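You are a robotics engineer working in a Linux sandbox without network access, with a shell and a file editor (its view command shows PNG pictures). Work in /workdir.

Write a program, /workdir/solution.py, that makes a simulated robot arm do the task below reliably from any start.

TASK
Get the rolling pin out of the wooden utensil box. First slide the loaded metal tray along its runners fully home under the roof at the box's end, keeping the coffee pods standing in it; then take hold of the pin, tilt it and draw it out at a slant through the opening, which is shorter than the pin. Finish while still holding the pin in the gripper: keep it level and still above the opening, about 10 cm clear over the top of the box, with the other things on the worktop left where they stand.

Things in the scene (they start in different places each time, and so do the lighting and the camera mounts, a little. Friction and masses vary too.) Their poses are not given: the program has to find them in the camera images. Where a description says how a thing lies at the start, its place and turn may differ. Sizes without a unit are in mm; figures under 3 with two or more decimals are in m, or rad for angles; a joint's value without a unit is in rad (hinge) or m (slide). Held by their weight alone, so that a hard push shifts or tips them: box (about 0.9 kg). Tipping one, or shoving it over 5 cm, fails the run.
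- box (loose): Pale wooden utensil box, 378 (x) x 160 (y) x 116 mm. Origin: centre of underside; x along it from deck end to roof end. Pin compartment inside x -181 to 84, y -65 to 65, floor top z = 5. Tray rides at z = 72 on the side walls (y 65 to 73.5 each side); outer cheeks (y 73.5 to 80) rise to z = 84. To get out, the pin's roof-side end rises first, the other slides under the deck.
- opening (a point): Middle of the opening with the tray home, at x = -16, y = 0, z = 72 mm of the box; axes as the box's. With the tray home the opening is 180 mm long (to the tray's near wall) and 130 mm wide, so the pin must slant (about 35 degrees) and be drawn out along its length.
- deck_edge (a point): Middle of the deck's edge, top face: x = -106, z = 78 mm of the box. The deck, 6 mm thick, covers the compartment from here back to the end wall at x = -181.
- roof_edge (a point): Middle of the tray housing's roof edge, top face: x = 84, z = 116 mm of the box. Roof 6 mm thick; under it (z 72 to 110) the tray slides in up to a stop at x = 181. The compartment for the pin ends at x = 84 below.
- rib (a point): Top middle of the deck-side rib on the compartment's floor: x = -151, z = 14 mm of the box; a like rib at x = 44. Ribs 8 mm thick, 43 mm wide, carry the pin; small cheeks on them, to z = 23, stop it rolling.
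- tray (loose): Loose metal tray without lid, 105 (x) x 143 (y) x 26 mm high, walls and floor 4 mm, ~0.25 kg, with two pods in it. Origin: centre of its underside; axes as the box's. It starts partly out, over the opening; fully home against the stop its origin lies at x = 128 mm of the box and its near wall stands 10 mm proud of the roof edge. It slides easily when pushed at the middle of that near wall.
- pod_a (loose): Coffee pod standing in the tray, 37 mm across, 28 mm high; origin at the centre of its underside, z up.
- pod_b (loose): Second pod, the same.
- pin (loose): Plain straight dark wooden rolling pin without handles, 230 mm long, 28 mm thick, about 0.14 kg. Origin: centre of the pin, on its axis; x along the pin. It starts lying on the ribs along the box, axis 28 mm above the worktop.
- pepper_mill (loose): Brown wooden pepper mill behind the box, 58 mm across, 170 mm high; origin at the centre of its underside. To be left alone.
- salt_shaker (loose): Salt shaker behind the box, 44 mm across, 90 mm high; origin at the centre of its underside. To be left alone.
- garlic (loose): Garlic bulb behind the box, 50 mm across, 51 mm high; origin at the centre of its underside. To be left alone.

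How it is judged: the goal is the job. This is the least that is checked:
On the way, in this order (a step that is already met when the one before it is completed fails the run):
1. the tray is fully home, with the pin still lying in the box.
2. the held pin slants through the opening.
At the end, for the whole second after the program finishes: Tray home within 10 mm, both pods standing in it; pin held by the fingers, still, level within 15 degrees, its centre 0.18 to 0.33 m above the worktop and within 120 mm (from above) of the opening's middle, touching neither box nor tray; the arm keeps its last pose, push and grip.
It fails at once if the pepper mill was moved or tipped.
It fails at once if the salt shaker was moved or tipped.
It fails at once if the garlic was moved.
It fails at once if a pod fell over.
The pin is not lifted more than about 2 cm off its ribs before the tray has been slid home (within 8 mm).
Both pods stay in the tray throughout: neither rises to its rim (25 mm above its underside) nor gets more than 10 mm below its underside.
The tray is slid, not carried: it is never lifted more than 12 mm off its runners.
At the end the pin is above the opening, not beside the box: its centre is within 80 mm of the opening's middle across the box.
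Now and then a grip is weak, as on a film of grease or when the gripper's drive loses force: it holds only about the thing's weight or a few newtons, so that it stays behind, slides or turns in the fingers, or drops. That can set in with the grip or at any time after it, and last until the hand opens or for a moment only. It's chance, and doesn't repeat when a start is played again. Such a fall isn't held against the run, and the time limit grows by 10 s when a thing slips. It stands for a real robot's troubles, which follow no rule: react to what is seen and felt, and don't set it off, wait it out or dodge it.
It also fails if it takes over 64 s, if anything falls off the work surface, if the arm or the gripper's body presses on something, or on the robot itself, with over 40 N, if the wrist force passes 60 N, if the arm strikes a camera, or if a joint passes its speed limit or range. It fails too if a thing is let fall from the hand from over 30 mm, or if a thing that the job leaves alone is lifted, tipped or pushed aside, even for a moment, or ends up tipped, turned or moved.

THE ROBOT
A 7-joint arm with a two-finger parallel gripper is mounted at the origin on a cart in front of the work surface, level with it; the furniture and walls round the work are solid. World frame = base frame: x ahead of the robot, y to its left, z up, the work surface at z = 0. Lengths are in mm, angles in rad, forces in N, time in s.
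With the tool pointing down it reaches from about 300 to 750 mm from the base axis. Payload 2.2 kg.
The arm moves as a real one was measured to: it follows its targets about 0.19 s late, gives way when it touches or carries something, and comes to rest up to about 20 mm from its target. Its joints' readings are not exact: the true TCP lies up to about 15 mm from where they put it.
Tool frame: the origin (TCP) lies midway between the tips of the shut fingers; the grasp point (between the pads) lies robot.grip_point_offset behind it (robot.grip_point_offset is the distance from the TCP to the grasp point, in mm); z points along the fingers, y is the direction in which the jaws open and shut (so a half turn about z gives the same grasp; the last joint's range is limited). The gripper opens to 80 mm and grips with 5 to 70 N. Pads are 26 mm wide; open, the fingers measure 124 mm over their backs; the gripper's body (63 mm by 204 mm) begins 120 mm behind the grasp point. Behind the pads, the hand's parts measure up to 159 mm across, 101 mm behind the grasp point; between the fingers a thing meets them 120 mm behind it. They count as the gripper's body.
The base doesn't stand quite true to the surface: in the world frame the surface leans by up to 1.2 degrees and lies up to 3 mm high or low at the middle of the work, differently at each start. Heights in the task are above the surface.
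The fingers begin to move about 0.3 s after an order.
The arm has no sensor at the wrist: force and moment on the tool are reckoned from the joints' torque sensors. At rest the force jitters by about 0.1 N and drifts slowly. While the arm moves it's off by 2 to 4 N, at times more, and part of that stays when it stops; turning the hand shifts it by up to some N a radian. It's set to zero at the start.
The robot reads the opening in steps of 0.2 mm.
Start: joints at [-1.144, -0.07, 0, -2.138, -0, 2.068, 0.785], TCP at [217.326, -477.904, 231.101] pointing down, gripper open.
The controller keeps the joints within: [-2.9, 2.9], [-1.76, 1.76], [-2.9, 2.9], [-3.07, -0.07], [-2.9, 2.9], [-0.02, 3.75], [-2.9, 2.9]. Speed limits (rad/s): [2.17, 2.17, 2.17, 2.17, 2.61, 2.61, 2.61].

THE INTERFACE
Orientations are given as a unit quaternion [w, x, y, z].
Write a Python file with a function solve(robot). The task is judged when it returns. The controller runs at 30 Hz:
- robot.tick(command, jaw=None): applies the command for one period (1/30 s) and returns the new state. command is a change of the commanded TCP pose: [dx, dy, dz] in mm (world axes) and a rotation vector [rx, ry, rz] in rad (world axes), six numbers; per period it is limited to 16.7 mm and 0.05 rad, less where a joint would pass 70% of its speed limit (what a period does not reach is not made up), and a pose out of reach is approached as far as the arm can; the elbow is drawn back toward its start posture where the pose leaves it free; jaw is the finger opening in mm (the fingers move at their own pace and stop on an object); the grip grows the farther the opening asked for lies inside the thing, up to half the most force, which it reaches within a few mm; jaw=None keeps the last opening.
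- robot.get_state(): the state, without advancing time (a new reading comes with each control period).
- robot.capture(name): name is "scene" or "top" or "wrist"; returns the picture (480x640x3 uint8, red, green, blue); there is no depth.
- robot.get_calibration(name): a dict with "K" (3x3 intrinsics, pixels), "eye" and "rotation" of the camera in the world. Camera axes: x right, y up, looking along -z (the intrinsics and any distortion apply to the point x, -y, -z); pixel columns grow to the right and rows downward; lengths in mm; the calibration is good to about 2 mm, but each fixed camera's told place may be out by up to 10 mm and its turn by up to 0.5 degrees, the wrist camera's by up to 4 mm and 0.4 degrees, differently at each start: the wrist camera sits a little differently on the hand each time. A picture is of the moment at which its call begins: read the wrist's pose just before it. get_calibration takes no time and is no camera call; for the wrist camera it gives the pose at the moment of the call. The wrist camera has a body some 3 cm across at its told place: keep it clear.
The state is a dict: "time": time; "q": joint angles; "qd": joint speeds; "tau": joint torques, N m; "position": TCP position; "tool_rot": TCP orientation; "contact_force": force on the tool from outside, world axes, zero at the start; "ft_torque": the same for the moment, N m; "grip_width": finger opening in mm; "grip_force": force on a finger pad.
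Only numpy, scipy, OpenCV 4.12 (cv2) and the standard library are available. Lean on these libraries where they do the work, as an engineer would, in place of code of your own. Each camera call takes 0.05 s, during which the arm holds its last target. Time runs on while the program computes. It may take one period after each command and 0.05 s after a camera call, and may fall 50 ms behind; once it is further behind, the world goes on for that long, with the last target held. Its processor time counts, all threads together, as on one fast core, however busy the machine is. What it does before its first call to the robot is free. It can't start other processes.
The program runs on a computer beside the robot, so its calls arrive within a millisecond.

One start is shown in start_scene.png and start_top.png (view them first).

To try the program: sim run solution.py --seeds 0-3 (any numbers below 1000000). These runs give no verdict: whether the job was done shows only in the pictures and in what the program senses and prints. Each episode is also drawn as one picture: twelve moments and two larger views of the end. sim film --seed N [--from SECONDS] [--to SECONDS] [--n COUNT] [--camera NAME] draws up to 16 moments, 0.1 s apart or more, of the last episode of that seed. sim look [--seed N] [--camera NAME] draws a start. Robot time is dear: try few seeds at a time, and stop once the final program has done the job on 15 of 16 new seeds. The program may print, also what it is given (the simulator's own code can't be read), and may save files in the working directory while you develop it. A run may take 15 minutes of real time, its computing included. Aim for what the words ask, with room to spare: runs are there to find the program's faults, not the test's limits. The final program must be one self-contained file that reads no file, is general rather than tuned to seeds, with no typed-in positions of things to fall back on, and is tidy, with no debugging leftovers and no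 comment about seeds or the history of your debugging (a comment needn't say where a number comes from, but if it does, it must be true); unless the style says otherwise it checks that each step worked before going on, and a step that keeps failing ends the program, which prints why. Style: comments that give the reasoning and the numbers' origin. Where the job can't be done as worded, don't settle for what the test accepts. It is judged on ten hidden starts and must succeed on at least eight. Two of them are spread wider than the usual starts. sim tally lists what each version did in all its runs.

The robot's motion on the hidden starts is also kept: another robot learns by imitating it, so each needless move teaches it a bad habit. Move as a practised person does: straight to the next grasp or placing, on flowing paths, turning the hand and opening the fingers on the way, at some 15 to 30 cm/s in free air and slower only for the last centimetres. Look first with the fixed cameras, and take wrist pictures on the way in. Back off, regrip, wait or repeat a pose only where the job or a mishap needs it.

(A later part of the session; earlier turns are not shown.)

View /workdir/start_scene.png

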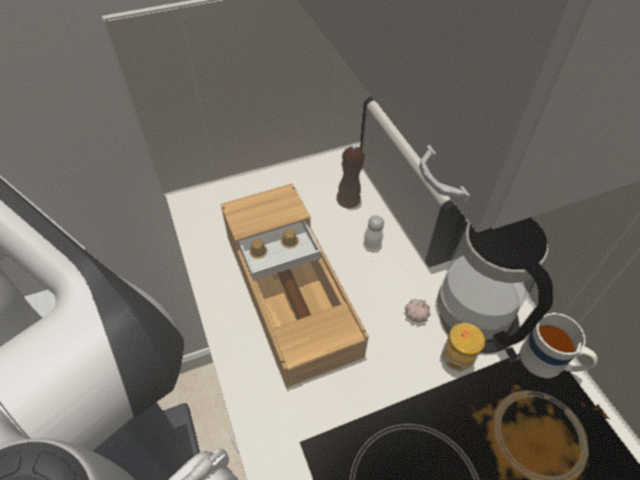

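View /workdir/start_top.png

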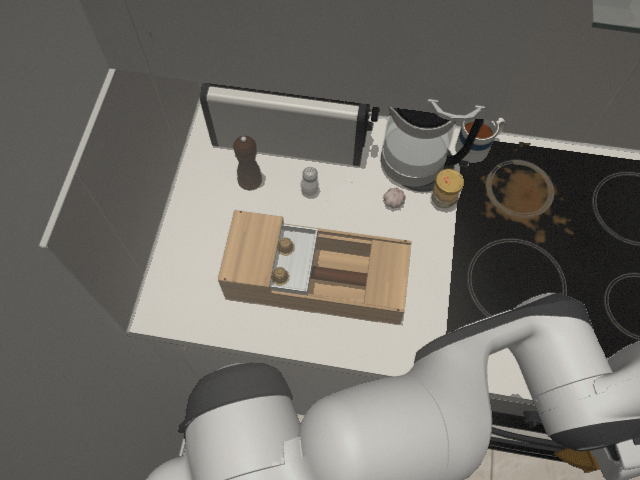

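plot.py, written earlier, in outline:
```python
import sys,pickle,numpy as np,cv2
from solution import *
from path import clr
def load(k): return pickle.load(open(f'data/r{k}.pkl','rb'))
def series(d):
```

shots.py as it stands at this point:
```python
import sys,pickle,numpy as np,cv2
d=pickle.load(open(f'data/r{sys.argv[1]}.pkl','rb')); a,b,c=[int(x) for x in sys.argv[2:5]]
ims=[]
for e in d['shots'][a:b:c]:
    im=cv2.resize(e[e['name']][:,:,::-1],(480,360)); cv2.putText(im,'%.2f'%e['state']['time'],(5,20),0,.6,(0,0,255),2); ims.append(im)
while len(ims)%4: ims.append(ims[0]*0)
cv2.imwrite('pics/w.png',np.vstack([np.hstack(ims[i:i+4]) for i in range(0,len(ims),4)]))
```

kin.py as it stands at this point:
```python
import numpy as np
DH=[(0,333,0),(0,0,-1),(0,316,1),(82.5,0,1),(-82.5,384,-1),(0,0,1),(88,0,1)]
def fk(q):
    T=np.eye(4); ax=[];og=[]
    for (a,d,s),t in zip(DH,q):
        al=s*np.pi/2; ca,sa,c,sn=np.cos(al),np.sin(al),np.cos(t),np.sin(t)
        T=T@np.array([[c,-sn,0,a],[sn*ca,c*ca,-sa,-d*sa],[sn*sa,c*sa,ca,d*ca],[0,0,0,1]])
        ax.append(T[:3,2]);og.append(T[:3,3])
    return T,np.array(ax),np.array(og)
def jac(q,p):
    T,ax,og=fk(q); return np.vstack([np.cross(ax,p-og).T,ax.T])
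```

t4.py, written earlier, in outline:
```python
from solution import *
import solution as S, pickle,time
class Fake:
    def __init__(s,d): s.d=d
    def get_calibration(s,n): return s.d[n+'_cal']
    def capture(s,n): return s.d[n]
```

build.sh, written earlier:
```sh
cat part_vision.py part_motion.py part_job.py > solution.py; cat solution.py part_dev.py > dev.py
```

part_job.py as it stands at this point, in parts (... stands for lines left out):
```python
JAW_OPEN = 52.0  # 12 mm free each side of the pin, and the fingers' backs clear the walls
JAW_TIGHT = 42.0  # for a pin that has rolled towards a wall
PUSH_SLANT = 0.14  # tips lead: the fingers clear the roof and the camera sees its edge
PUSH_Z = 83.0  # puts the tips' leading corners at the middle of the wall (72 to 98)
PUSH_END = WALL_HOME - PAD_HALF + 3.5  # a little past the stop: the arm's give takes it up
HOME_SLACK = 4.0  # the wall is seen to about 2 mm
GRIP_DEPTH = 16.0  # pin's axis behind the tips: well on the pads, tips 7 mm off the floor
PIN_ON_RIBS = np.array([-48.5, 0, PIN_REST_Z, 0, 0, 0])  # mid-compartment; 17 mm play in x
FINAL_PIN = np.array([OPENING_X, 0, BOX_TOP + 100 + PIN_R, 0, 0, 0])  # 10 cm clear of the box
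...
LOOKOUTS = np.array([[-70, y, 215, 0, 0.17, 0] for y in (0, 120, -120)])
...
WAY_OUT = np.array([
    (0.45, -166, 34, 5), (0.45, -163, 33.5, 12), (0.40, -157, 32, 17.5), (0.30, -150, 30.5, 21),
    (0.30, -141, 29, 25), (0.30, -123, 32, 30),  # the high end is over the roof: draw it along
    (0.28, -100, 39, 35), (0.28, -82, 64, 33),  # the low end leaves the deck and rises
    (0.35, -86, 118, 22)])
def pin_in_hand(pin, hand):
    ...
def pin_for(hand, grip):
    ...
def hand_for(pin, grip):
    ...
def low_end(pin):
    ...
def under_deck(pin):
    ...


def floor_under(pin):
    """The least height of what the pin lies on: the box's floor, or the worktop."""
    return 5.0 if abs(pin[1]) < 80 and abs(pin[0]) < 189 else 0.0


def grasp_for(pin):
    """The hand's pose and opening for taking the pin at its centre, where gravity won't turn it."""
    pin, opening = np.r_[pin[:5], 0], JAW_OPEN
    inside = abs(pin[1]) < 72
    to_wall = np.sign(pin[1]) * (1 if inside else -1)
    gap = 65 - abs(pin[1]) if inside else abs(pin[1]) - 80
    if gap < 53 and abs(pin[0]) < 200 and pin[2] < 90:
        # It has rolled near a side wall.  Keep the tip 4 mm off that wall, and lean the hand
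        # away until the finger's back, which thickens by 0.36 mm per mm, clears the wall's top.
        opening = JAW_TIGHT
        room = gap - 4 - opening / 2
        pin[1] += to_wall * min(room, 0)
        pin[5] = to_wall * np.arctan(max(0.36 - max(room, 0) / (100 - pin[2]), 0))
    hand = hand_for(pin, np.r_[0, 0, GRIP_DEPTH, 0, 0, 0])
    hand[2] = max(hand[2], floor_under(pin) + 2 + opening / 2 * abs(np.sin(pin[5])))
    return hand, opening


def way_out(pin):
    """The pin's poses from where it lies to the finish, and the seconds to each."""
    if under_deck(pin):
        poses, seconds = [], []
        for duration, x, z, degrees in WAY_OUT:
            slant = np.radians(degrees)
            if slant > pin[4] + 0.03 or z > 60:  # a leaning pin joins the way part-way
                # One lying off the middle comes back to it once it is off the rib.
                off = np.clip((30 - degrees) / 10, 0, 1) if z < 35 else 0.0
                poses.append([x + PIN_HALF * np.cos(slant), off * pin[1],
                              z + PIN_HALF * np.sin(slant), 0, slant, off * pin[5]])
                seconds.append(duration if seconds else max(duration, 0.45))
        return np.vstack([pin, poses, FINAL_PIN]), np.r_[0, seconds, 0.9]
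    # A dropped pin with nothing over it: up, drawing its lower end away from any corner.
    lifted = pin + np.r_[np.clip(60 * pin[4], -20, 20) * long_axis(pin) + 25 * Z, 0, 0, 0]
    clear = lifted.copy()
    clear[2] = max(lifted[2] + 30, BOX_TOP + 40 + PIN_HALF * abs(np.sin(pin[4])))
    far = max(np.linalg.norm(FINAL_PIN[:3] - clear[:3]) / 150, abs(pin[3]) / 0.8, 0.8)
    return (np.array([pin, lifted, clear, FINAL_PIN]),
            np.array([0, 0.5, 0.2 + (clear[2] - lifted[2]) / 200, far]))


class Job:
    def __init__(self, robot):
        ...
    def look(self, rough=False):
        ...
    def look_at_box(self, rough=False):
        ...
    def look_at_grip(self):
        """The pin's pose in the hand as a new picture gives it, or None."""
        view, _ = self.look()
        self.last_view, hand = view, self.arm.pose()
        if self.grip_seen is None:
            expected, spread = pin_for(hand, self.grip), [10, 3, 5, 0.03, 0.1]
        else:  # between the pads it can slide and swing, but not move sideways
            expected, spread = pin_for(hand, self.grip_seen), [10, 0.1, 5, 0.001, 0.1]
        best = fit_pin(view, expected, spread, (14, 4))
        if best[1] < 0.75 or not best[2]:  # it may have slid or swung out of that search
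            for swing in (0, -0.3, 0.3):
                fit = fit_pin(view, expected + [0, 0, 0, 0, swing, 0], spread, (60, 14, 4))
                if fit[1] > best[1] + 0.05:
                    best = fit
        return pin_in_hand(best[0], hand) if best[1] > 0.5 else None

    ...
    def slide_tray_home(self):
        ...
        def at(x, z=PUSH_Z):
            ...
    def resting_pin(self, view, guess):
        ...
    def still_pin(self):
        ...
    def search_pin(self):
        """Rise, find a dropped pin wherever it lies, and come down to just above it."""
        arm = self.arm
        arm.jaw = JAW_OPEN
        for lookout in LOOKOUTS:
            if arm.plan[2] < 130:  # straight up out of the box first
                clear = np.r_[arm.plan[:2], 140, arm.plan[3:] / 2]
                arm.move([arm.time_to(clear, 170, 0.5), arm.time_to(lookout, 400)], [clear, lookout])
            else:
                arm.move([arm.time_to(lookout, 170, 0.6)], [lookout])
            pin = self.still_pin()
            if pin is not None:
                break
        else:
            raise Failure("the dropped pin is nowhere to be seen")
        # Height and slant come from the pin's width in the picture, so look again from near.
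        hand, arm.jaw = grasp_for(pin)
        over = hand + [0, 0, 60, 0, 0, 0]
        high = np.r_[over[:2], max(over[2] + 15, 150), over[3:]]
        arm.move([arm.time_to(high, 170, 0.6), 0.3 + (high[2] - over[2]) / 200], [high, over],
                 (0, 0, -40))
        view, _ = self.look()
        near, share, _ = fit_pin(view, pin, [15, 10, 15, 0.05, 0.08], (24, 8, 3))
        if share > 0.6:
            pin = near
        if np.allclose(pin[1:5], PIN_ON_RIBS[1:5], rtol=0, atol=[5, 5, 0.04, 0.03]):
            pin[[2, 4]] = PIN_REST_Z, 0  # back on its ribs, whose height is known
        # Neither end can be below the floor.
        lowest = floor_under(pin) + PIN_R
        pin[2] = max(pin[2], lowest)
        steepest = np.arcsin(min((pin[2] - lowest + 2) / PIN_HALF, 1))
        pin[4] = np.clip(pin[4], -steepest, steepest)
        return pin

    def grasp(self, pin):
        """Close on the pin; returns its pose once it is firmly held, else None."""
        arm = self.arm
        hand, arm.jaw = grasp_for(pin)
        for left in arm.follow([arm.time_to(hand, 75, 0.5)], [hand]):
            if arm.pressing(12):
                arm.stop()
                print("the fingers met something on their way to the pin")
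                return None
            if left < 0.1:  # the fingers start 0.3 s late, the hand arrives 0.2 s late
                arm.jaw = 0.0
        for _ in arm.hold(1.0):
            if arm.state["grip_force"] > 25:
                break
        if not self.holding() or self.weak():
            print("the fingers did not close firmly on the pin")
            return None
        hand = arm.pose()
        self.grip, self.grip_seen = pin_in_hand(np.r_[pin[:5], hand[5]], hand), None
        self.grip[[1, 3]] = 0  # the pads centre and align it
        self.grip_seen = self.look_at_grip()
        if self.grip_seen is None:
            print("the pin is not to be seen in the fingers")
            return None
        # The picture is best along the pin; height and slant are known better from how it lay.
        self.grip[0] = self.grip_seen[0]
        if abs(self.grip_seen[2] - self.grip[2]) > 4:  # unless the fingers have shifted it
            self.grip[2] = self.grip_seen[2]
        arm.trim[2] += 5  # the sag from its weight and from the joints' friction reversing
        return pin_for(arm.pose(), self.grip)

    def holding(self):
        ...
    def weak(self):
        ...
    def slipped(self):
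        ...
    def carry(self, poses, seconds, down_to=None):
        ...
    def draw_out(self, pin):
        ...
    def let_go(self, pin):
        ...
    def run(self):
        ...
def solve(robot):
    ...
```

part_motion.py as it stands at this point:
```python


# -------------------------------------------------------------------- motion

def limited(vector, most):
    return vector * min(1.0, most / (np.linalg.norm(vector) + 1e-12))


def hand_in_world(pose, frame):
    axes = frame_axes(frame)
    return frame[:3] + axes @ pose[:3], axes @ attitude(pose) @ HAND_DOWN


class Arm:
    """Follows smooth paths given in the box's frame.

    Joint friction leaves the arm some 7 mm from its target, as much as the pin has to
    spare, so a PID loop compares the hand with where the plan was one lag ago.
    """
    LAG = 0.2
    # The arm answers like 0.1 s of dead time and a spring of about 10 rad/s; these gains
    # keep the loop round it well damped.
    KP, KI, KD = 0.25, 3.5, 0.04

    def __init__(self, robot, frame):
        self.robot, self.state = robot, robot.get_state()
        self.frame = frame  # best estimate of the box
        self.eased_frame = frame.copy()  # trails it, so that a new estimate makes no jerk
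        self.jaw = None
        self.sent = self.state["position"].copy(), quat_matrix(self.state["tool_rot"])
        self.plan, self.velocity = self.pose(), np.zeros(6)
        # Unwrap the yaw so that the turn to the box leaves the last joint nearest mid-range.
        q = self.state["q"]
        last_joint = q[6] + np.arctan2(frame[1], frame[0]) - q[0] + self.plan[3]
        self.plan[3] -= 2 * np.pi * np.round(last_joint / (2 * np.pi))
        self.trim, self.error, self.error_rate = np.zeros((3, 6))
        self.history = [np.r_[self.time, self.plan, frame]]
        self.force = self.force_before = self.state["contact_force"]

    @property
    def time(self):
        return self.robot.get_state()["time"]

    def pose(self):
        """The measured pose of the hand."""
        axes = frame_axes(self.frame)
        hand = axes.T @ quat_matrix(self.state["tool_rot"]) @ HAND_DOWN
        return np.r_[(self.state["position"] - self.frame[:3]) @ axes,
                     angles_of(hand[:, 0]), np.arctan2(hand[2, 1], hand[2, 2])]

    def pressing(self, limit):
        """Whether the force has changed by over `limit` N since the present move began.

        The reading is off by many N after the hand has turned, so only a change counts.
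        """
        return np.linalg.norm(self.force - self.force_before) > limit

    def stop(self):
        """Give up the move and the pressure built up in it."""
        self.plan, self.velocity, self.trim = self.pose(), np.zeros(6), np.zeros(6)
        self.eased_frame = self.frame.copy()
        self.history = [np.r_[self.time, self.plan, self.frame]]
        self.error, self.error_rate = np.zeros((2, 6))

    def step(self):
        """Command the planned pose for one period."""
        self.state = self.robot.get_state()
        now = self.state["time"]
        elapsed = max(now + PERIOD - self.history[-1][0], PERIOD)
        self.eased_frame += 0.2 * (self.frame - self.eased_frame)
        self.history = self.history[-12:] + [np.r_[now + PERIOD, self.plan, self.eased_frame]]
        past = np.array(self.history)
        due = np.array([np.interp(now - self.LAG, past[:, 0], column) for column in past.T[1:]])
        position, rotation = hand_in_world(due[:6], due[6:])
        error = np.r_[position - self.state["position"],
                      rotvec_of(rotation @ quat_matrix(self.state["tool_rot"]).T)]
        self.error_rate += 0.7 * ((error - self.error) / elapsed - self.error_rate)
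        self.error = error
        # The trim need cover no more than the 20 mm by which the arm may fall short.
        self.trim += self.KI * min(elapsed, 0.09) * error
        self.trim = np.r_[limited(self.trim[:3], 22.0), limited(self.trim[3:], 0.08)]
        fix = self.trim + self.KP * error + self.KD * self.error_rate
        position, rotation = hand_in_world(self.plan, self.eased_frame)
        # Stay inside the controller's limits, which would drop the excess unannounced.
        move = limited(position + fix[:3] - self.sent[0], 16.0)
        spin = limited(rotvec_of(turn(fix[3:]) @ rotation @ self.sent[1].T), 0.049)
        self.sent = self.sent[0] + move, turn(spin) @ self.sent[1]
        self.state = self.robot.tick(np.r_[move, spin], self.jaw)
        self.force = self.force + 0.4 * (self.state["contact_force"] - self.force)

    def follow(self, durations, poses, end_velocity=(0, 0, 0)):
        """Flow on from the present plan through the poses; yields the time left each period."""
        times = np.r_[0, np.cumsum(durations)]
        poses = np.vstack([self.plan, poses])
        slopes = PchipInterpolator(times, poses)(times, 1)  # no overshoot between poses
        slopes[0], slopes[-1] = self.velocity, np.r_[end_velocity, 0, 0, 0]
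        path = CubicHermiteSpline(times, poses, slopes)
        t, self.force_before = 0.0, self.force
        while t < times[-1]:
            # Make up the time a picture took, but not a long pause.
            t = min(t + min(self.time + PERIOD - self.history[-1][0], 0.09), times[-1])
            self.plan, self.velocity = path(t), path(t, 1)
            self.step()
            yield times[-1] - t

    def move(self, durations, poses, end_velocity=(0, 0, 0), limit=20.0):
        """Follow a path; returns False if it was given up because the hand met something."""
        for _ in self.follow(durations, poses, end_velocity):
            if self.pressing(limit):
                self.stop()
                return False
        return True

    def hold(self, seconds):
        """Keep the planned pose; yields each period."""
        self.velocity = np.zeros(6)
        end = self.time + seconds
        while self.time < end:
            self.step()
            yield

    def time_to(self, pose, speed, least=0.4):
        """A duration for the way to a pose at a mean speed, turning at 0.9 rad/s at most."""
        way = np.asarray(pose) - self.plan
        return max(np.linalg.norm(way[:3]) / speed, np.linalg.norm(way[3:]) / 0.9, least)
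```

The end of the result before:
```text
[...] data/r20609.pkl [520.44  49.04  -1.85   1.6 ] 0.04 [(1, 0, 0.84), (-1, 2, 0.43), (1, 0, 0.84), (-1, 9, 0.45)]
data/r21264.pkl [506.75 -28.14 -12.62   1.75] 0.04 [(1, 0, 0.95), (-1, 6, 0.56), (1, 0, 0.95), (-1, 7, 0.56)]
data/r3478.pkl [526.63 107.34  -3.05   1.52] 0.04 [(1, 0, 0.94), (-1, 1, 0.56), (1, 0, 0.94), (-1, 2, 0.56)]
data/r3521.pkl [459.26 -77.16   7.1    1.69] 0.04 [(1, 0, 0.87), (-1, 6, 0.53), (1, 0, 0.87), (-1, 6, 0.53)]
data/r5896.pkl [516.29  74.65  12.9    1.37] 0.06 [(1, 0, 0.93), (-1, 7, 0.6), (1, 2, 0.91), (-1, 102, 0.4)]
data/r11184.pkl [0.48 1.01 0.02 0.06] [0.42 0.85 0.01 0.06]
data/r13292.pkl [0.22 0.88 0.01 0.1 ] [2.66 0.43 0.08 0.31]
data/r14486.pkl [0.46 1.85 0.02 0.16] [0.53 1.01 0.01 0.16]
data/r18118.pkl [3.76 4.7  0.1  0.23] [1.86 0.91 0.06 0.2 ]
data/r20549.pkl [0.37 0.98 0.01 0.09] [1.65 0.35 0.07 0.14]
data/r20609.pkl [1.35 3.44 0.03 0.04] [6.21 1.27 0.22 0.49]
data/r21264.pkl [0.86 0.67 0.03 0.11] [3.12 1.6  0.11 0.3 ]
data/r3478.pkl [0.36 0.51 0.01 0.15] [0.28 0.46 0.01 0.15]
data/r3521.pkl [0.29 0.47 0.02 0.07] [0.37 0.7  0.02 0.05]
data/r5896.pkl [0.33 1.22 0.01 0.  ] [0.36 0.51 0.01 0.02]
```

```bash
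cd /workdir; python3 - <<'E'
s=open('part_job.py').read()
a=s.index("        if self.grip_seen is None:\n            expected"); b=s.index("        best = fit_pin(view, expected")
s=s[:a]+'''        expected = pin_for(hand, self.grip if self.grip_seen is None else self.grip_seen)
        spread = [10, 3, 5, 0.03, 0.1]
'''+s[b:]
open('part_job.py','w').write(s)
E
sh build.sh; echo '{"20609":[3.0,0.6,31,35,7],"18118":[5.1,0.6,31,150,10],"20549":[3.0,0.6,31,-35,7],"3478":[3.6,0.6,31,25,8]}' > inject.json; sim run dev.py --seeds 3-6
```

```text
seed 3: ran (21.21 s, 0.09 s of it while the program computed)
  peaks (forces smoothed over 0.04 s; joint_speed as a share of its limit): {'wrist_N': 10.58, 'joint_speed': 0.36}
  printed:
    key 20609
      6.90 slide_tray_home 75.5 
      6.90 resting_pin [-45.37  -0.35  28.01  -0.01   0.     0.  ] 
      8.38 grasp [-44.55  -1.71  28.25   0.01  -0.    -0.  ] [ 1.82  0.   16.64  0.   -0.    0.  ]
      11.67 carry ('lost', 8) [ 1.82  0.   16.64  0.   -0.    0.  ]
    pin lost on the way out; taking it afresh
      14.18 search_pin [-41.25  50.65  19.    -0.02   0.02   0.  ] 
      15.43 grasp [-39.61  46.07  17.7   -0.03   0.02   0.35] [1.22 0.   0.5  0.   0.   0.  ]
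      19.91 carry ('done', 10) [1.22 0.   0.5  0.   0.   0.  ]
    done: the tray is home and the pin is held level over the opening
seed 4: stopped at 25.78 s: the force at the wrist passed 60 N (25.78 s, 0.28 s of it while the program computed)
  peaks (forces smoothed over 0.04 s; joint_speed as a share of its limit): {'wrist_N': 60.65, 'joint_speed': 0.72}
  printed:
    key 18118
      6.36 slide_tray_home 76.0 
      6.36 resting_pin [-41.27  -0.21  27.99  -0.    -0.     0.  ] 
      7.81 grasp [-40.95  -2.47  28.05   0.01  -0.    -0.01] [ 0.99  0.   15.39  0.   -0.    0.  ]
      12.39 carry ('slipped', 9) [-2.82  0.   20.18  0.    0.09  0.  ]
      12.81 carry ('slipped', 0) [ 0.73  0.   14.76  0.    0.01  0.  ]
    pin slipped on the way out; taking it afresh
      13.22 carry ('slipped', 0) [ 0.73  0.   14.76  0.    0.01  0.  ]
      13.43 carry ('lost', 0) [ 0.73  0.   14.76  0.    0.01  0.  ]
      17.58 search_pin [-18.71  95.69  16.76   0.02   0.04   0.  ] 
    the fingers met something on their way to the pin
      17.85 grasp None [ 0.73  0.   14.76  0.    0.01  0.  ]
      17.93 resting_pin None 
      22.10 search_pin [ -8.92 108.04  14.66  -0.     0.02   0.  ] 
    the fingers met something on their way to the pin
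      22.30 grasp None [ 0.73  0.   14.76  0.    0.01  0.  ]
      22.38 resting_pin None 
      25.00 search_pin [-22.78 137.18  14.    -0.02   0.01   0.  ] 
    the fingers met something on their way to the pin
      25.53 grasp None [ 0.73  0.   14.76  0.    0.01  0.  ]
      25.62 resting_pin None 
seed 5: ran (25.4 s, 0.33 s of it while the program computed)
  peaks (forces smoothed over 0.04 s; joint_speed as a share of its limit): {'wrist_N': 54.92, 'joint_speed': 0.7}
  printed:
    key 20549
      6.70 slide_tray_home 76.0 
      6.70 resting_pin [-42.15  -0.36  27.99  -0.     0.     0.  ] 
      8.18 grasp [-42.52  -3.01  28.69   0.01  -0.    -0.  ] [ 0.49  0.   16.26  0.   -0.    0.  ]
      11.47 carry ('lost', 8) [ 0.49  0.   16.26  0.   -0.    0.  ]
    pin lost on the way out; taking it afresh
      14.05 search_pin [-43.41 -42.92  19.     0.05   0.02   0.  ] 
    the fingers met something on their way to the pin
      14.45 grasp None [ 0.49  0.   16.26  0.   -0.    0.  ]
      14.53 resting_pin None 
      17.35 search_pin [-43.6  -41.13  19.     0.05   0.02   0.  ] 
    the fingers met something on their way to the pin
      17.72 grasp None [ 0.49  0.   16.26  0.   -0.    0.  ]
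      17.80 resting_pin None 
      20.53 search_pin [-41.38 -36.97  19.     0.02   0.02   0.  ] 
    the fingers met something on their way to the pin
      21.00 grasp None [ 0.49  0.   16.26  0.   -0.    0.  ]
      21.08 resting_pin None 
      23.73 search_pin [-37.91 -38.1   21.27   0.01   0.03   0.  ] 
    the fingers met something on their way to the pin
      23.97 grasp None [ 0.49  0.   16.26  0.   -0.    0.  ]
      24.05 resting_pin None 
    stopped: the pin could not be got out in five tries
seed 6: ran (20.17 s, 0.41 s of it while the program computed)
  peaks (forces smoothed over 0.04 s; joint_speed as a share of its limit): {'wrist_N': 2.68, 'joint_speed': 0.41}
  printed:
    key 3478
      6.39 slide_tray_home 76.0 
      6.39 resting_pin [-43.47  -0.06  28.    -0.    -0.     0.  ] 
      7.88 grasp [-43.49  -2.28  28.77   0.    -0.    -0.01] [ 0.74  0.   15.33  0.   -0.    0.  ]
      11.76 carry ('lost', 9) [ 0.74  0.   15.33  0.   -0.    0.  ]
    pin lost on the way out; taking it afresh
      14.06 search_pin [-39.16  25.61  53.39   0.01   0.32   0.  ] 
      15.34 grasp [-37.99  24.37  54.28   0.01   0.32   0.05] [ 0.64  0.   16.73  0.    0.    0.  ]
      18.57 carry ('done', 7) [ 0.64  0.   16.73  0.    0.    0.  ]
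    done: the tray is home and the pin is held level over the opening
seed 3 drawn, picture: /workdir/pics/film_35_3.png
seed 4 drawn, picture: /workdir/pics/film_35_4.png
seed 5 drawn, picture: /workdir/pics/film_35_5.png
seed 6 drawn, picture: /workdir/pics/film_35_6.png
4 run
```

```bash
cd /workdir; cat > t8.py <<'E'
from plot import *
np.set_printoptions(precision=2,suppress=True,linewidth=200)
d=load(20549); t,M,E,F,roll=series(d)
for i,l in enumerate(d['log']):
    if 13.4<t[i]<15.0: print('%.2f'%t[i],l['plan'],M[i],'%.2f'%roll[i],F[i],l['grip_width'],'%.1f'%l['grip_force'])
print([(round(t[i],2),F[i]) for i in np.argsort(-np.linalg.norm(F,axis=1))[:6]])
print([round(e['state']['time'],2) for e in d['shots']])
E
python3 t8.py; python3 shots.py 20549 13 21 1; sim film --seed 5 --from 13.6 --to 15.1 --n 12 --camera wrist
```

View /workdir/pics/w.png

```text
13.43 [-39.45 -45.37 135.91   0.02   0.15  -0.35] [-41.81 -37.78 157.71   0.03   0.13] 0.29 [-6.58  0.99 -1.54] 41.99 0.0
13.47 [-39.45 -45.37 131.55   0.02   0.15  -0.35] [-40.83 -37.66 152.85   0.03   0.13] 0.30 [-5.83  0.33 -1.18] 41.99 0.0
13.50 [-39.45 -45.37 127.09   0.02   0.15  -0.35] [-40.16 -37.68 148.5    0.02   0.13] 0.31 [-5.75  1.   -1.58] 41.99 0.0
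13.53 [-39.45 -45.37 122.6    0.02   0.15  -0.35] [-39.66 -37.98 144.64   0.02   0.13] 0.31 [-5.39  1.07 -1.81] 41.99 0.0
13.57 [-39.45 -45.37 118.08   0.02   0.15  -0.35] [-39.25 -38.56 141.15   0.02   0.13] 0.32 [-6.16  0.21 -0.64] 41.99 0.0
13.60 [-39.45 -45.37 113.57   0.02   0.15  -0.35] [-38.85 -39.26 137.86   0.01   0.14] 0.32 [-5.46 -0.18 -0.41] 41.99 0.0
13.63 [-39.45 -45.37 109.13   0.02   0.15  -0.35] [-38.45 -39.86 134.56   0.01   0.14] 0.33 [-6.76 -0.1  -0.52] 41.99 0.0
13.67 [-39.45 -45.37 104.78   0.02   0.15  -0.35] [-38.09 -40.26 131.14   0.01   0.14] 0.33 [-6.54  0.25 -0.77] 41.99 0.0
13.70 [-39.45 -45.37 100.55   0.02   0.15  -0.35] [-37.83 -40.57 127.6    0.     0.15] 0.33 [-5.42  0.51 -1.05] 41.99 0.0
13.73 [-39.45 -45.37  96.48   0.02   0.15  -0.35] [-37.7  -40.93 123.96   0.     0.15] 0.33 [-6.65  0.29 -1.31] 41.99 0.0
13.77 [-39.45 -45.37  92.61   0.02   0.15  -0.35] [-37.71 -41.38 120.22   0.01   0.15] 0.33 [-5.54 -0.55 -0.63] 41.99 0.0
13.80 [-39.45 -45.37  88.96   0.02   0.15  -0.35] [-37.82 -41.93 116.36   0.01   0.15] 0.33 [-5.36 -0.38 -0.71] 41.99 0.0
13.83 [-39.45 -45.37  85.59   0.02   0.15  -0.35] [-38.02 -42.51 112.36   0.01   0.15] 0.33 [-6.13 -0.1  -0.54] 41.99 0.0
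13.87 [-39.45 -45.37  82.52   0.02   0.15  -0.35] [-38.26 -42.99 108.2    0.01   0.15] 0.33 [-6.95  0.24  0.04] 41.99 0.0
13.90 [-39.45 -45.37  79.78   0.02   0.15  -0.35] [-38.55 -43.23 103.85   0.01   0.16] 0.34 [-6.7  -0.22  0.04] 41.99 0.0
13.93 [-39.45 -45.37  77.42   0.02   0.15  -0.35] [-38.85 -43.18  99.38   0.01   0.16] 0.34 [-6.32 -0.29  0.42] 41.99 0.0
13.97 [-39.45 -45.37  75.47   0.02   0.15  -0.35] [-39.15 -42.85  94.87   0.01   0.15] 0.34 [-6.61  0.29  0.4 ] 41.99 0.0
14.00 [-39.45 -45.37  74.11   0.02   0.15  -0.35] [-39.43 -42.31  90.45   0.01   0.15] 0.33 [-5.86 -0.46  0.53] 41.99 0.0
14.08 [-39.56 -45.37  69.63   0.03   0.14  -0.35] [-40.99 -41.33  80.27   0.02   0.15] 0.33 [-6.78 -0.04 -1.59] 41.99 0.0
14.12 [-39.65 -45.37  67.27   0.03   0.14  -0.35] [-41.91 -41.44  76.88   0.02   0.15] 0.33 [-5.82  0.78 -1.45] 41.99 0.0
14.15 [-39.77 -45.37  64.63   0.03   0.13  -0.35] [-42.57 -41.7   74.13   0.02   0.15] 0.33 [-6.32  0.33 -1.44] 41.99 0.0
14.18 [-39.91 -45.37  61.77   0.03   0.13  -0.35] [-43.01 -42.3   71.96   0.03   0.14] 0.33 [-5.91  0.24 -1.  ] 41.99 0.0
14.22 [-40.07 -45.37  58.72   0.03   0.12  -0.35] [-43.23 -43.12  70.18   0.03   0.14] 0.33 [-6.18 -0.32 -0.34] 41.99 0.0
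14.25 [-40.25 -45.37  55.5    0.03   0.12  -0.35] [-43.28 -44.03  68.62   0.03   0.14] 0.33 [-6.08  0.09 -0.67] 41.99 0.2
14.28 [-40.43 -45.37  52.18   0.03   0.11  -0.35] [-43.26 -44.96  67.21   0.03   0.14] 0.34 [-7.    2.52  3.18] 41.99 2.6
14.32 [-40.63 -45.38  48.78   0.03   0.1   -0.35] [-43.28 -45.97  66.3    0.03   0.13] 0.34 [-7.86  6.2   8.75] 41.99 5.6
14.35 [-40.84 -45.38  45.33   0.04   0.09  -0.35] [-43.16 -47.1   66.11   0.03   0.13] 0.34 [-8.57  7.03  9.03] 41.99 5.4
14.38 [-41.05 -45.38  41.89   0.04   0.09  -0.35] [-42.96 -48.29  66.15   0.04   0.13] 0.35 [-8.05  5.72  8.01] 41.99 4.4
14.42 [-41.27 -45.38  38.48   0.04   0.08  -0.35] [-42.8  -49.34  65.9    0.05   0.12] 0.35 [-9.12  6.99 10.27] 41.99 5.5
14.45 [-41.48 -45.39  35.14   0.04   0.07  -0.35] [-42.66 -50.38  65.4    0.05   0.12] 0.36 [-8.06  8.51 13.46] 41.99 7.6
14.48 [-43.02 -50.58  65.28   0.05   0.12  -0.37] [-42.64 -52.03  65.02   0.06   0.11] 0.36 [-7.96  7.57 15.04] 41.99 8.2
14.57 [-43.02 -50.58  68.92   0.05   0.11  -0.36] [-41.61 -56.11  64.39   0.05   0.1 ] 0.37 [-8.64 12.16 22.7 ] 41.99 34.3
14.60 [-43.02 -50.58  72.17   0.05   0.11  -0.35] [-41.23 -57.42  64.37   0.05   0.1 ] 0.38 [-7.87  7.72 18.02] 41.99 31.6
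14.63 [-43.02 -50.58  76.26   0.05   0.1   -0.34] [-40.98 -58.28  64.35   0.05   0.09] 0.38 [-8.55  7.   18.89] 41.99 31.4
14.67 [-43.02 -50.58  81.07   0.05   0.1   -0.33] [-41.06 -58.58  64.6    0.05   0.09] 0.38 [-7.1   7.9  12.79] 41.99 30.1
14.70 [-43.02 -50.58  86.49   0.04   0.09  -0.31] [-41.16 -58.42  64.64   0.06   0.09] 0.38 [-7.99  6.14 12.68] 41.99 30.0
14.73 [-43.02 -50.58  92.39   0.04   0.09  -0.3 ] [-41.19 -58.2   64.81   0.06   0.09] 0.38 [-7.64  2.67  8.7 ] 41.99 28.4
14.77 [-43.02 -50.58  98.65   0.04   0.08  -0.28] [-41.18 -57.92  65.05   0.06   0.08] 0.37 [-8.01  0.77  6.97] 41.99 25.2
14.80 [-43.02 -50.58 105.18   0.04   0.08  -0.27] [-41.14 -57.68  65.43   0.06   0.08] 0.36 [-6.84 -1.91  2.62] 41.99 23.0
14.83 [-43.02 -50.58 111.81   0.04   0.07  -0.25] [-41.12 -57.23  65.84   0.06   0.08] 0.35 [-5.9  -2.64  0.57] 41.99 22.5
14.87 [-43.02 -50.58 118.44   0.03   0.07  -0.24] [-41.21 -55.87  66.28   0.06   0.08] 0.33 [-5.64  0.09  5.21] 43.18 6.8
14.90 [-43.02 -50.58 124.98   0.03   0.06  -0.22] [-41.26 -54.27  67.79   0.05   0.07] 0.31 [-6.33 -0.7  -0.93] 45.39 0.2
14.93 [-43.02 -50.58 131.27   0.03   0.06  -0.2 ] [-41.52 -51.67  69.66   0.05   0.07] 0.29 [-6.91  1.35 -2.  ] 48.28 0.0
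14.97 [-43.02 -50.58 137.2    0.03   0.06  -0.19] [-41.75 -49.2   72.75   0.05   0.07] 0.26 [-5.65  0.38 -2.2 ] 50.15 0.0
[(np.float64(24.0), array([-7.02, 19.39, 47.48])), (np.float64(23.97), array([-6.38, 19.19, 42.61])), (np.float64(23.93), array([-5.92, 15.48, 33.44])), (np.float64(21.28), array([-6.86, 11.72, 33.2 ])), (np.float64(21.25), array([-7.23, 11.1 , 32.16])), (np.float64(23.9), array([-5.85, 11.97, 29.76]))]
[0.0, 0.05, 0.1, 3.08, 3.53, 6.65, 8.13, 8.55, 8.97, 9.38, 9.8, 10.22, 10.63, 11.05, 12.4, 12.72, 14.0, 14.48, 15.6, 15.97, 17.3, 17.75, 18.9, 19.15, 20.43, 21.03, 22.52, 22.77, 23.68, 24.0]
picture: /workdir/pics/part_1_5.png
```

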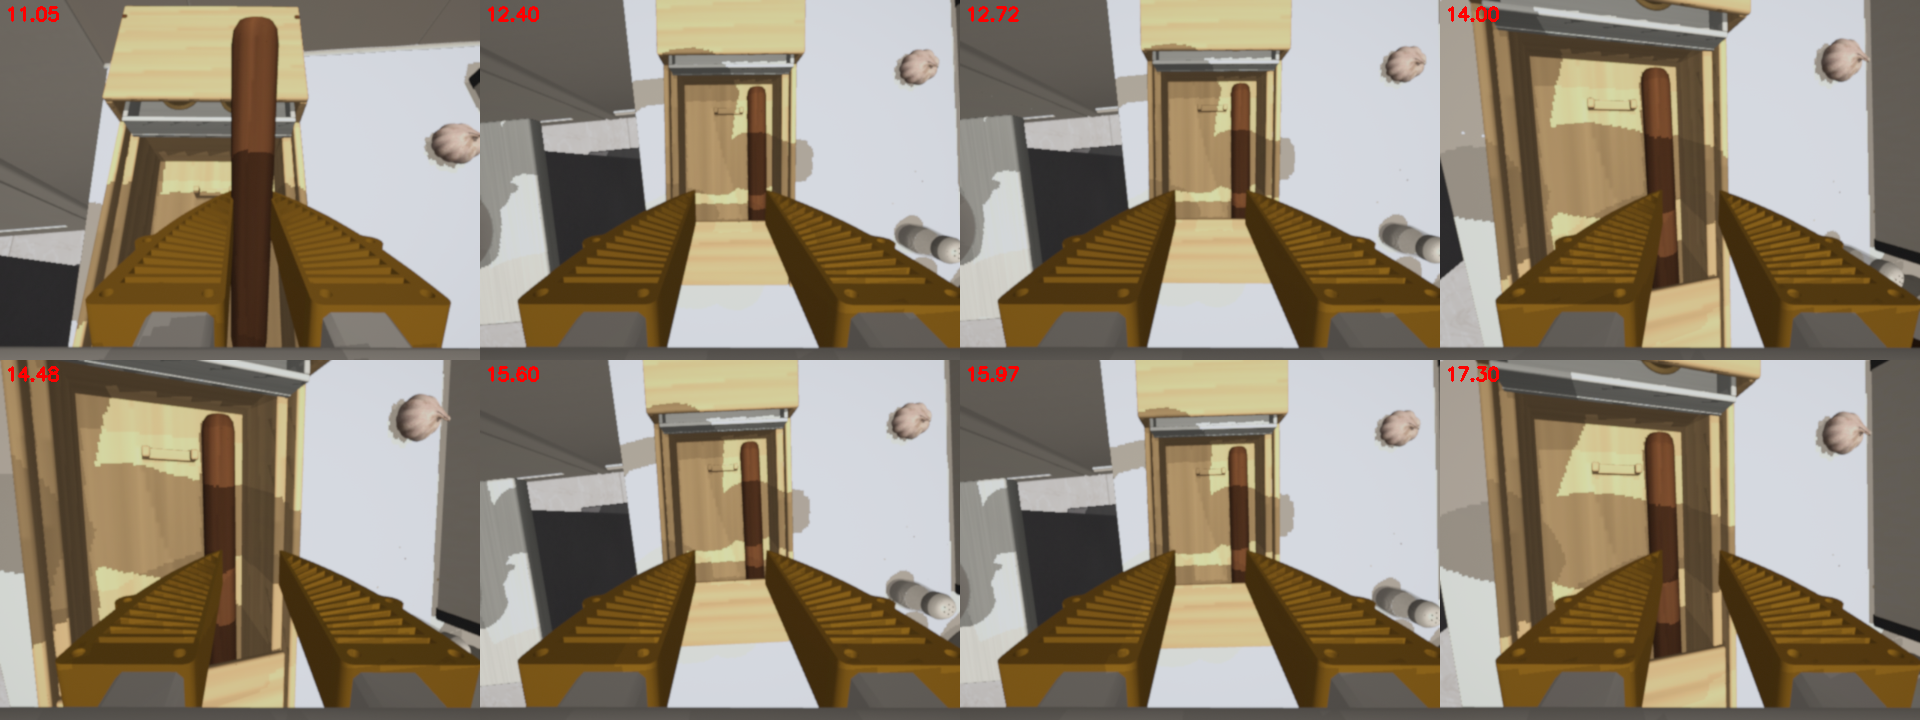

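```bash
cd /workdir; python3 - <<'E'
def rep(a,b):
    global s
    assert s.count(a)==1,a
    s=s.replace(a,b)
s=open('part_job.py').read()
a=s.index('def grasp_for('); b=s.index('def way_out')
s=s[:a]+'''def grasp_for(pin):
    """The hand's pose and opening for taking the pin at its centre, where gravity won't turn it."""
    pin, grip = np.r_[pin[:5], 0], np.r_[0, 0, GRIP_DEPTH, 0, 0, 0]
    inside = abs(pin[1]) < 72
    wall_y = np.sign(pin[1]) * (65 if inside else 80)  # the face of the nearer side wall
    to_wall = np.sign(pin[1]) * (1 if inside else -1)
    room = to_wall * (wall_y - pin[1]) - JAW_TIGHT / 2 - 4  # behind a 4 mm fingertip
    if room > 28 or abs(pin[0]) > 200 or pin[2] > 90:
        hand, opening = hand_for(pin, grip), JAW_OPEN
    else:
        # It has rolled near that wall.  Lean the hand away until the finger's back, which
        # thickens by 0.36 mm per mm, clears the wall's top, and keep the tip off the wall.
        pin[5] = to_wall * np.arctan(max(0.36 - max(room, 0) / (100 - pin[2]), 0))
        hand, opening = hand_for(pin, grip), JAW_TIGHT
        hand[1] -= to_wall * max(opening / 2 + 1 - to_wall * (wall_y - hand[1]), 0)
    hand[2] = max(hand[2], floor_under(pin) + 2 + opening / 2 * abs(np.sin(pin[5])))
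    return hand, opening


'''+s[b:]
rep("        over = hand + [0, 0, 60, 0, 0, 0]\n","        over = hand + np.r_[60 * attitude(hand)[:, 2], 0, 0, 0]  # back along the fingers\n")
rep('''        for left in arm.follow([arm.time_to(hand, 75, 0.5)], [hand]):
            if arm.pressing(12):''','''        speed = 75 if arm.jaw == JAW_OPEN else 35  # slowly where a wall is near
        for left in arm.follow([arm.time_to(hand, speed, 0.5)], [hand]):
            if arm.pressing(12):''')
rep("(0, 0, -40))","(0, 0, -25))")
open('part_job.py','w').write(s)
s=open('part_motion.py').read()
rep('''        self.error, self.error_rate = np.zeros((2, 6))
''','''        self.error, self.error_rate = np.zeros((2, 6))
        for _ in self.hold(0.15):  # the command had run on ahead: bring it back at once
            pass
''')
open('part_motion.py','w').write(s)
E
sh build.sh; sim run dev.py --seeds 3-5
```

```text
seed 3: stopped at 13.57 s: the arm or the gripper's body pressed on something with over 40 N (arm wrist2 on wall_left_c29) (13.57 s, 0.1 s of it while the program computed)
  peaks (forces smoothed over 0.04 s; joint_speed as a share of its limit): {'wrist_N': 4.7, 'joint_speed': 0.35}
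  printed:
    key 20609
      6.90 slide_tray_home 75.5 
      6.90 resting_pin [-45.37  -0.35  28.01  -0.01   0.     0.  ] 
      8.38 grasp [-44.55  -1.71  28.25   0.01  -0.    -0.  ] [ 1.82  0.   16.64  0.   -0.    0.  ]
      11.67 carry ('lost', 8) [ 1.82  0.   16.64  0.   -0.    0.  ]
    pin lost on the way out; taking it afresh
seed 4: ran (21.83 s, 0.43 s of it while the program computed)
  peaks (forces smoothed over 0.04 s; joint_speed as a share of its limit): {'wrist_N': 20.29, 'joint_speed': 0.7}
  printed:
    key 18118
      6.30 slide_tray_home 75.5 
      6.30 resting_pin [-41.3   -0.2   27.99  -0.    -0.     0.  ] 
      7.75 grasp [-40.94  -2.47  28.05   0.01  -0.    -0.01] [ 1.02  0.   15.4   0.   -0.    0.  ]
      12.40 carry ('slipped', 9) [-3.14  0.   20.65  0.    0.11  0.  ]
      12.82 carry ('slipped', 0) [ 0.74  0.   14.83  0.    0.01  0.  ]
    pin slipped on the way out; taking it afresh
      13.15 carry ('lost', 0) [ 0.74  0.   14.83  0.    0.01  0.  ]
      16.22 search_pin [-12.68 156.02  17.22   0.01   0.03   0.  ] 
      17.62 grasp [-12.61 152.46  17.3    0.01   0.03  -0.01] [ 0.13  0.   11.17  0.   -0.    0.  ]
      20.47 carry ('done', 3) [ 0.13  0.   11.17  0.   -0.    0.  ]
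    done: the tray is home and the pin is held level over the opening
seed 5: ran (22.24 s, 0.36 s of it while the program computed)
  peaks (forces smoothed over 0.04 s; joint_speed as a share of its limit): {'wrist_N': 6.25, 'joint_speed': 0.69}
  printed:
    key 20549
      6.70 slide_tray_home 76.0 
      6.70 resting_pin [-42.15  -0.36  27.99  -0.     0.     0.  ] 
      8.18 grasp [-42.52  -3.01  28.69   0.01  -0.    -0.  ] [ 0.49  0.   16.26  0.   -0.    0.  ]
      11.47 carry ('lost', 8) [ 0.49  0.   16.26  0.   -0.    0.  ]
    pin lost on the way out; taking it afresh
      14.38 search_pin [-33.34 -37.24  20.58   0.01   0.03   0.  ] 
      16.56 grasp [-31.49 -38.17  21.61   0.02   0.02  -0.32] [ 0.76  0.   11.56  0.   -0.    0.  ]
      20.94 carry ('done', 10) [ 0.76  0.   11.56  0.   -0.    0.  ]
    done: the tray is home and the pin is held level over the opening
seed 3 drawn, picture: /workdir/pics/film_38_3.png
seed 4 drawn, picture: /workdir/pics/film_38_4.png
seed 5 drawn, picture: /workdir/pics/film_38_5.png
3 run
```

```bash
cd /workdir; sim film --seed 3 --from 11.2 --to 13.6 --n 12 --camera scene; ls -la data/r20609.pkl; cat > t8.py <<'E'
from plot import *; from kin import *
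np.set_printoptions(precision=2,suppress=True,linewidth=200)
d=load(20609); t,M,E,F,roll=series(d)
for i,l in list(enumerate(d['log']))[::3]:
    if 12.4<t[i]<15.0: print('%.2f'%t[i],l['plan'],l['q'],fk(l['q'])[2][4:].round().ravel())
E
python3 t8.py; python3 shots.py 20609 13 21 1
```

View /workdir/pics/film_38_3.png

View /workdir/pics/w.png

```text
picture: /workdir/pics/part_2_3.png
-rw-r--r-- 1 agent agent 15118410 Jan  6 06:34 data/r20609.pkl
12.43 [-70.     0.   215.     0.     0.17   0.  ] [-0.23 -0.07  0.13 -2.21  0.21  2.14 -1.03] [426. -40. 516. 426. -40. 516. 512. -59. 515.]
12.53 [-70.     0.   215.     0.     0.17   0.  ] [-0.23 -0.06  0.12 -2.18  0.2   2.12 -1.03] [432. -48. 522. 432. -48. 522. 518. -66. 521.]
12.78 [-70.     0.   215.     0.     0.17   0.  ] [-0.23 -0.02  0.12 -2.14  0.18  2.1  -1.03] [443. -51. 520. 443. -51. 520. 529. -70. 517.]
12.88 [-70.     0.   215.     0.     0.17   0.  ] [-0.23 -0.02  0.12 -2.14  0.18  2.1  -1.03] [444. -52. 519. 444. -52. 519. 530. -70. 516.]
13.03 [-68.72   1.2  212.7   -0.     0.17   0.02] [-0.23 -0.02  0.12 -2.14  0.18  2.09 -1.02] [445. -51. 521. 445. -51. 521. 531. -69. 518.]
13.13 [-64.56   5.08 204.83  -0.     0.16   0.08] [-0.23 -0.02  0.12 -2.13  0.17  2.09 -1.02] [446. -50. 523. 446. -50. 523. 532. -67. 520.]
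13.23 [-58.82  10.45 193.06  -0.01   0.15   0.16] [-0.22 -0.01  0.12 -2.12  0.16  2.06 -1.  ] [448. -47. 524. 448. -47. 524. 534. -63. 520.]
13.33 [-52.85  16.03 179.14  -0.01   0.14   0.24] [-0.21  0.01  0.12 -2.1   0.14  2.01 -0.97] [455. -42. 524. 455. -42. 524. 542. -55. 515.]
13.43 [-48.01  20.55 164.84  -0.01   0.14   0.31] [-0.19  0.05  0.12 -2.06  0.11  1.96 -0.94] [470. -36. 518. 470. -36. 518. 556. -46. 504.]
13.53 [-45.65  22.75 151.9   -0.02   0.13   0.34] [-0.17  0.12  0.12 -2.    0.09  1.9  -0.91] [489. -30. 506. 489. -30. 506. 575. -37. 487.]
```

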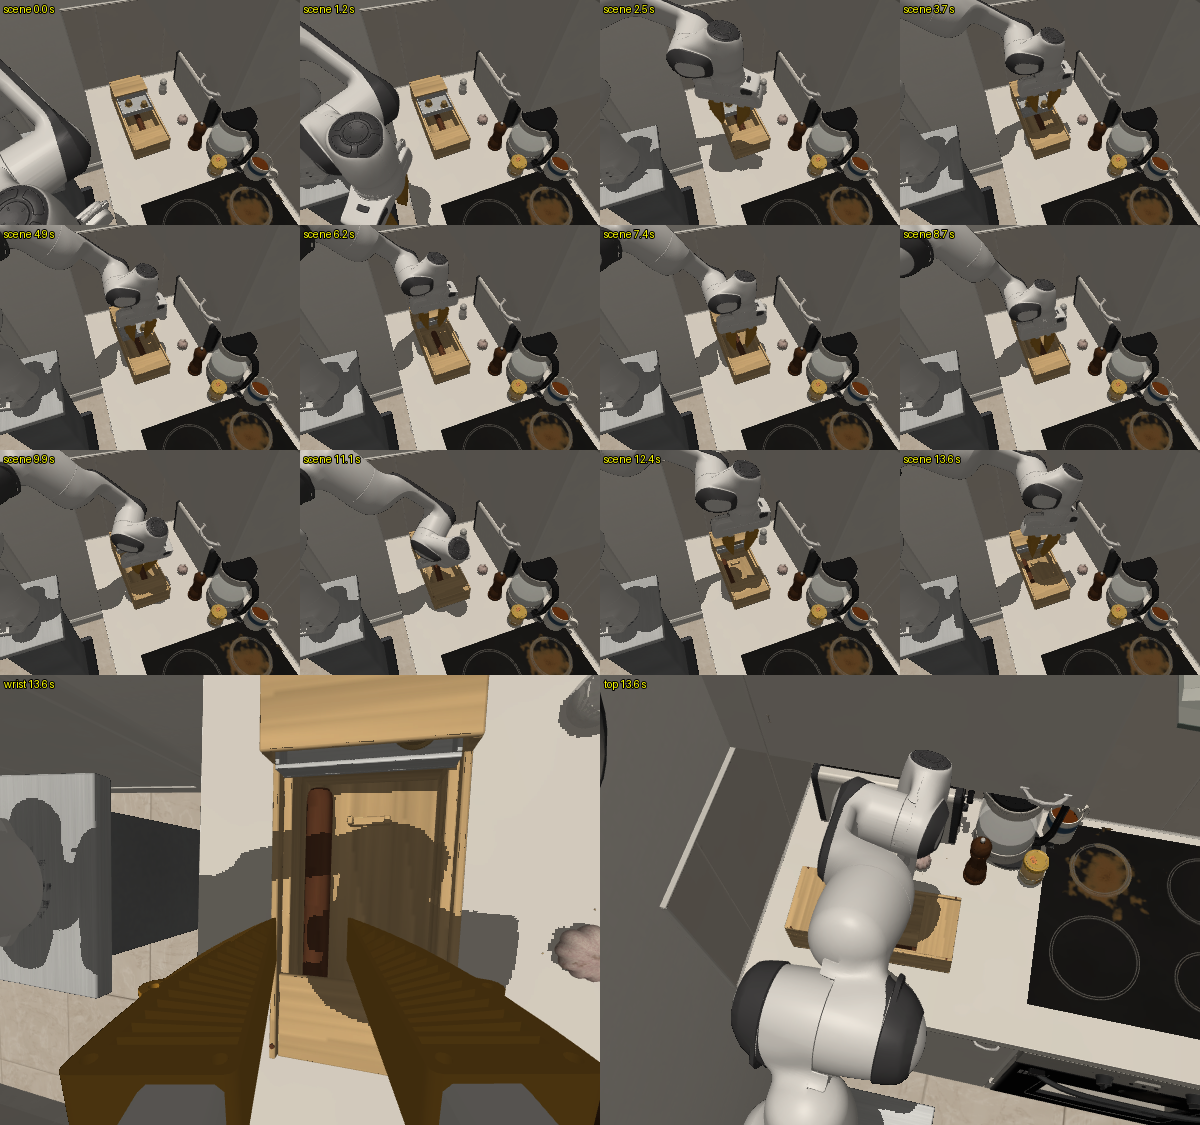

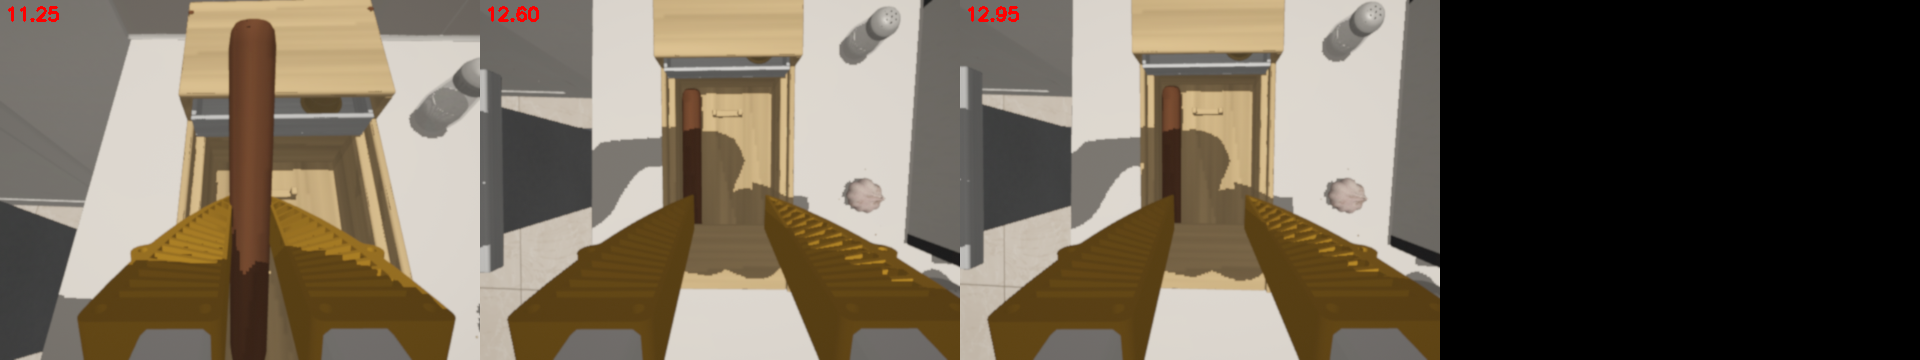

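```bash
cd /workdir; cat > t9.py <<'E'
from plot import *; from t4 import Fake
ims=[]
for i in (0,1):
    d=pickle.load(open(f'data/seed{i}.pkl','rb'))
    ims.append(np.hstack([cv2.resize(np.clip((d[c][0:260,80:640,::-1].astype(float)-30)*2.2,0,255).astype(np.uint8),None,fx=1.7,fy=1.7) for c in('top','scene')]))
cv2.imwrite('pics/z.png',np.vstack(ims))
E
python3 t9.py
```

View /workdir/pics/z.png

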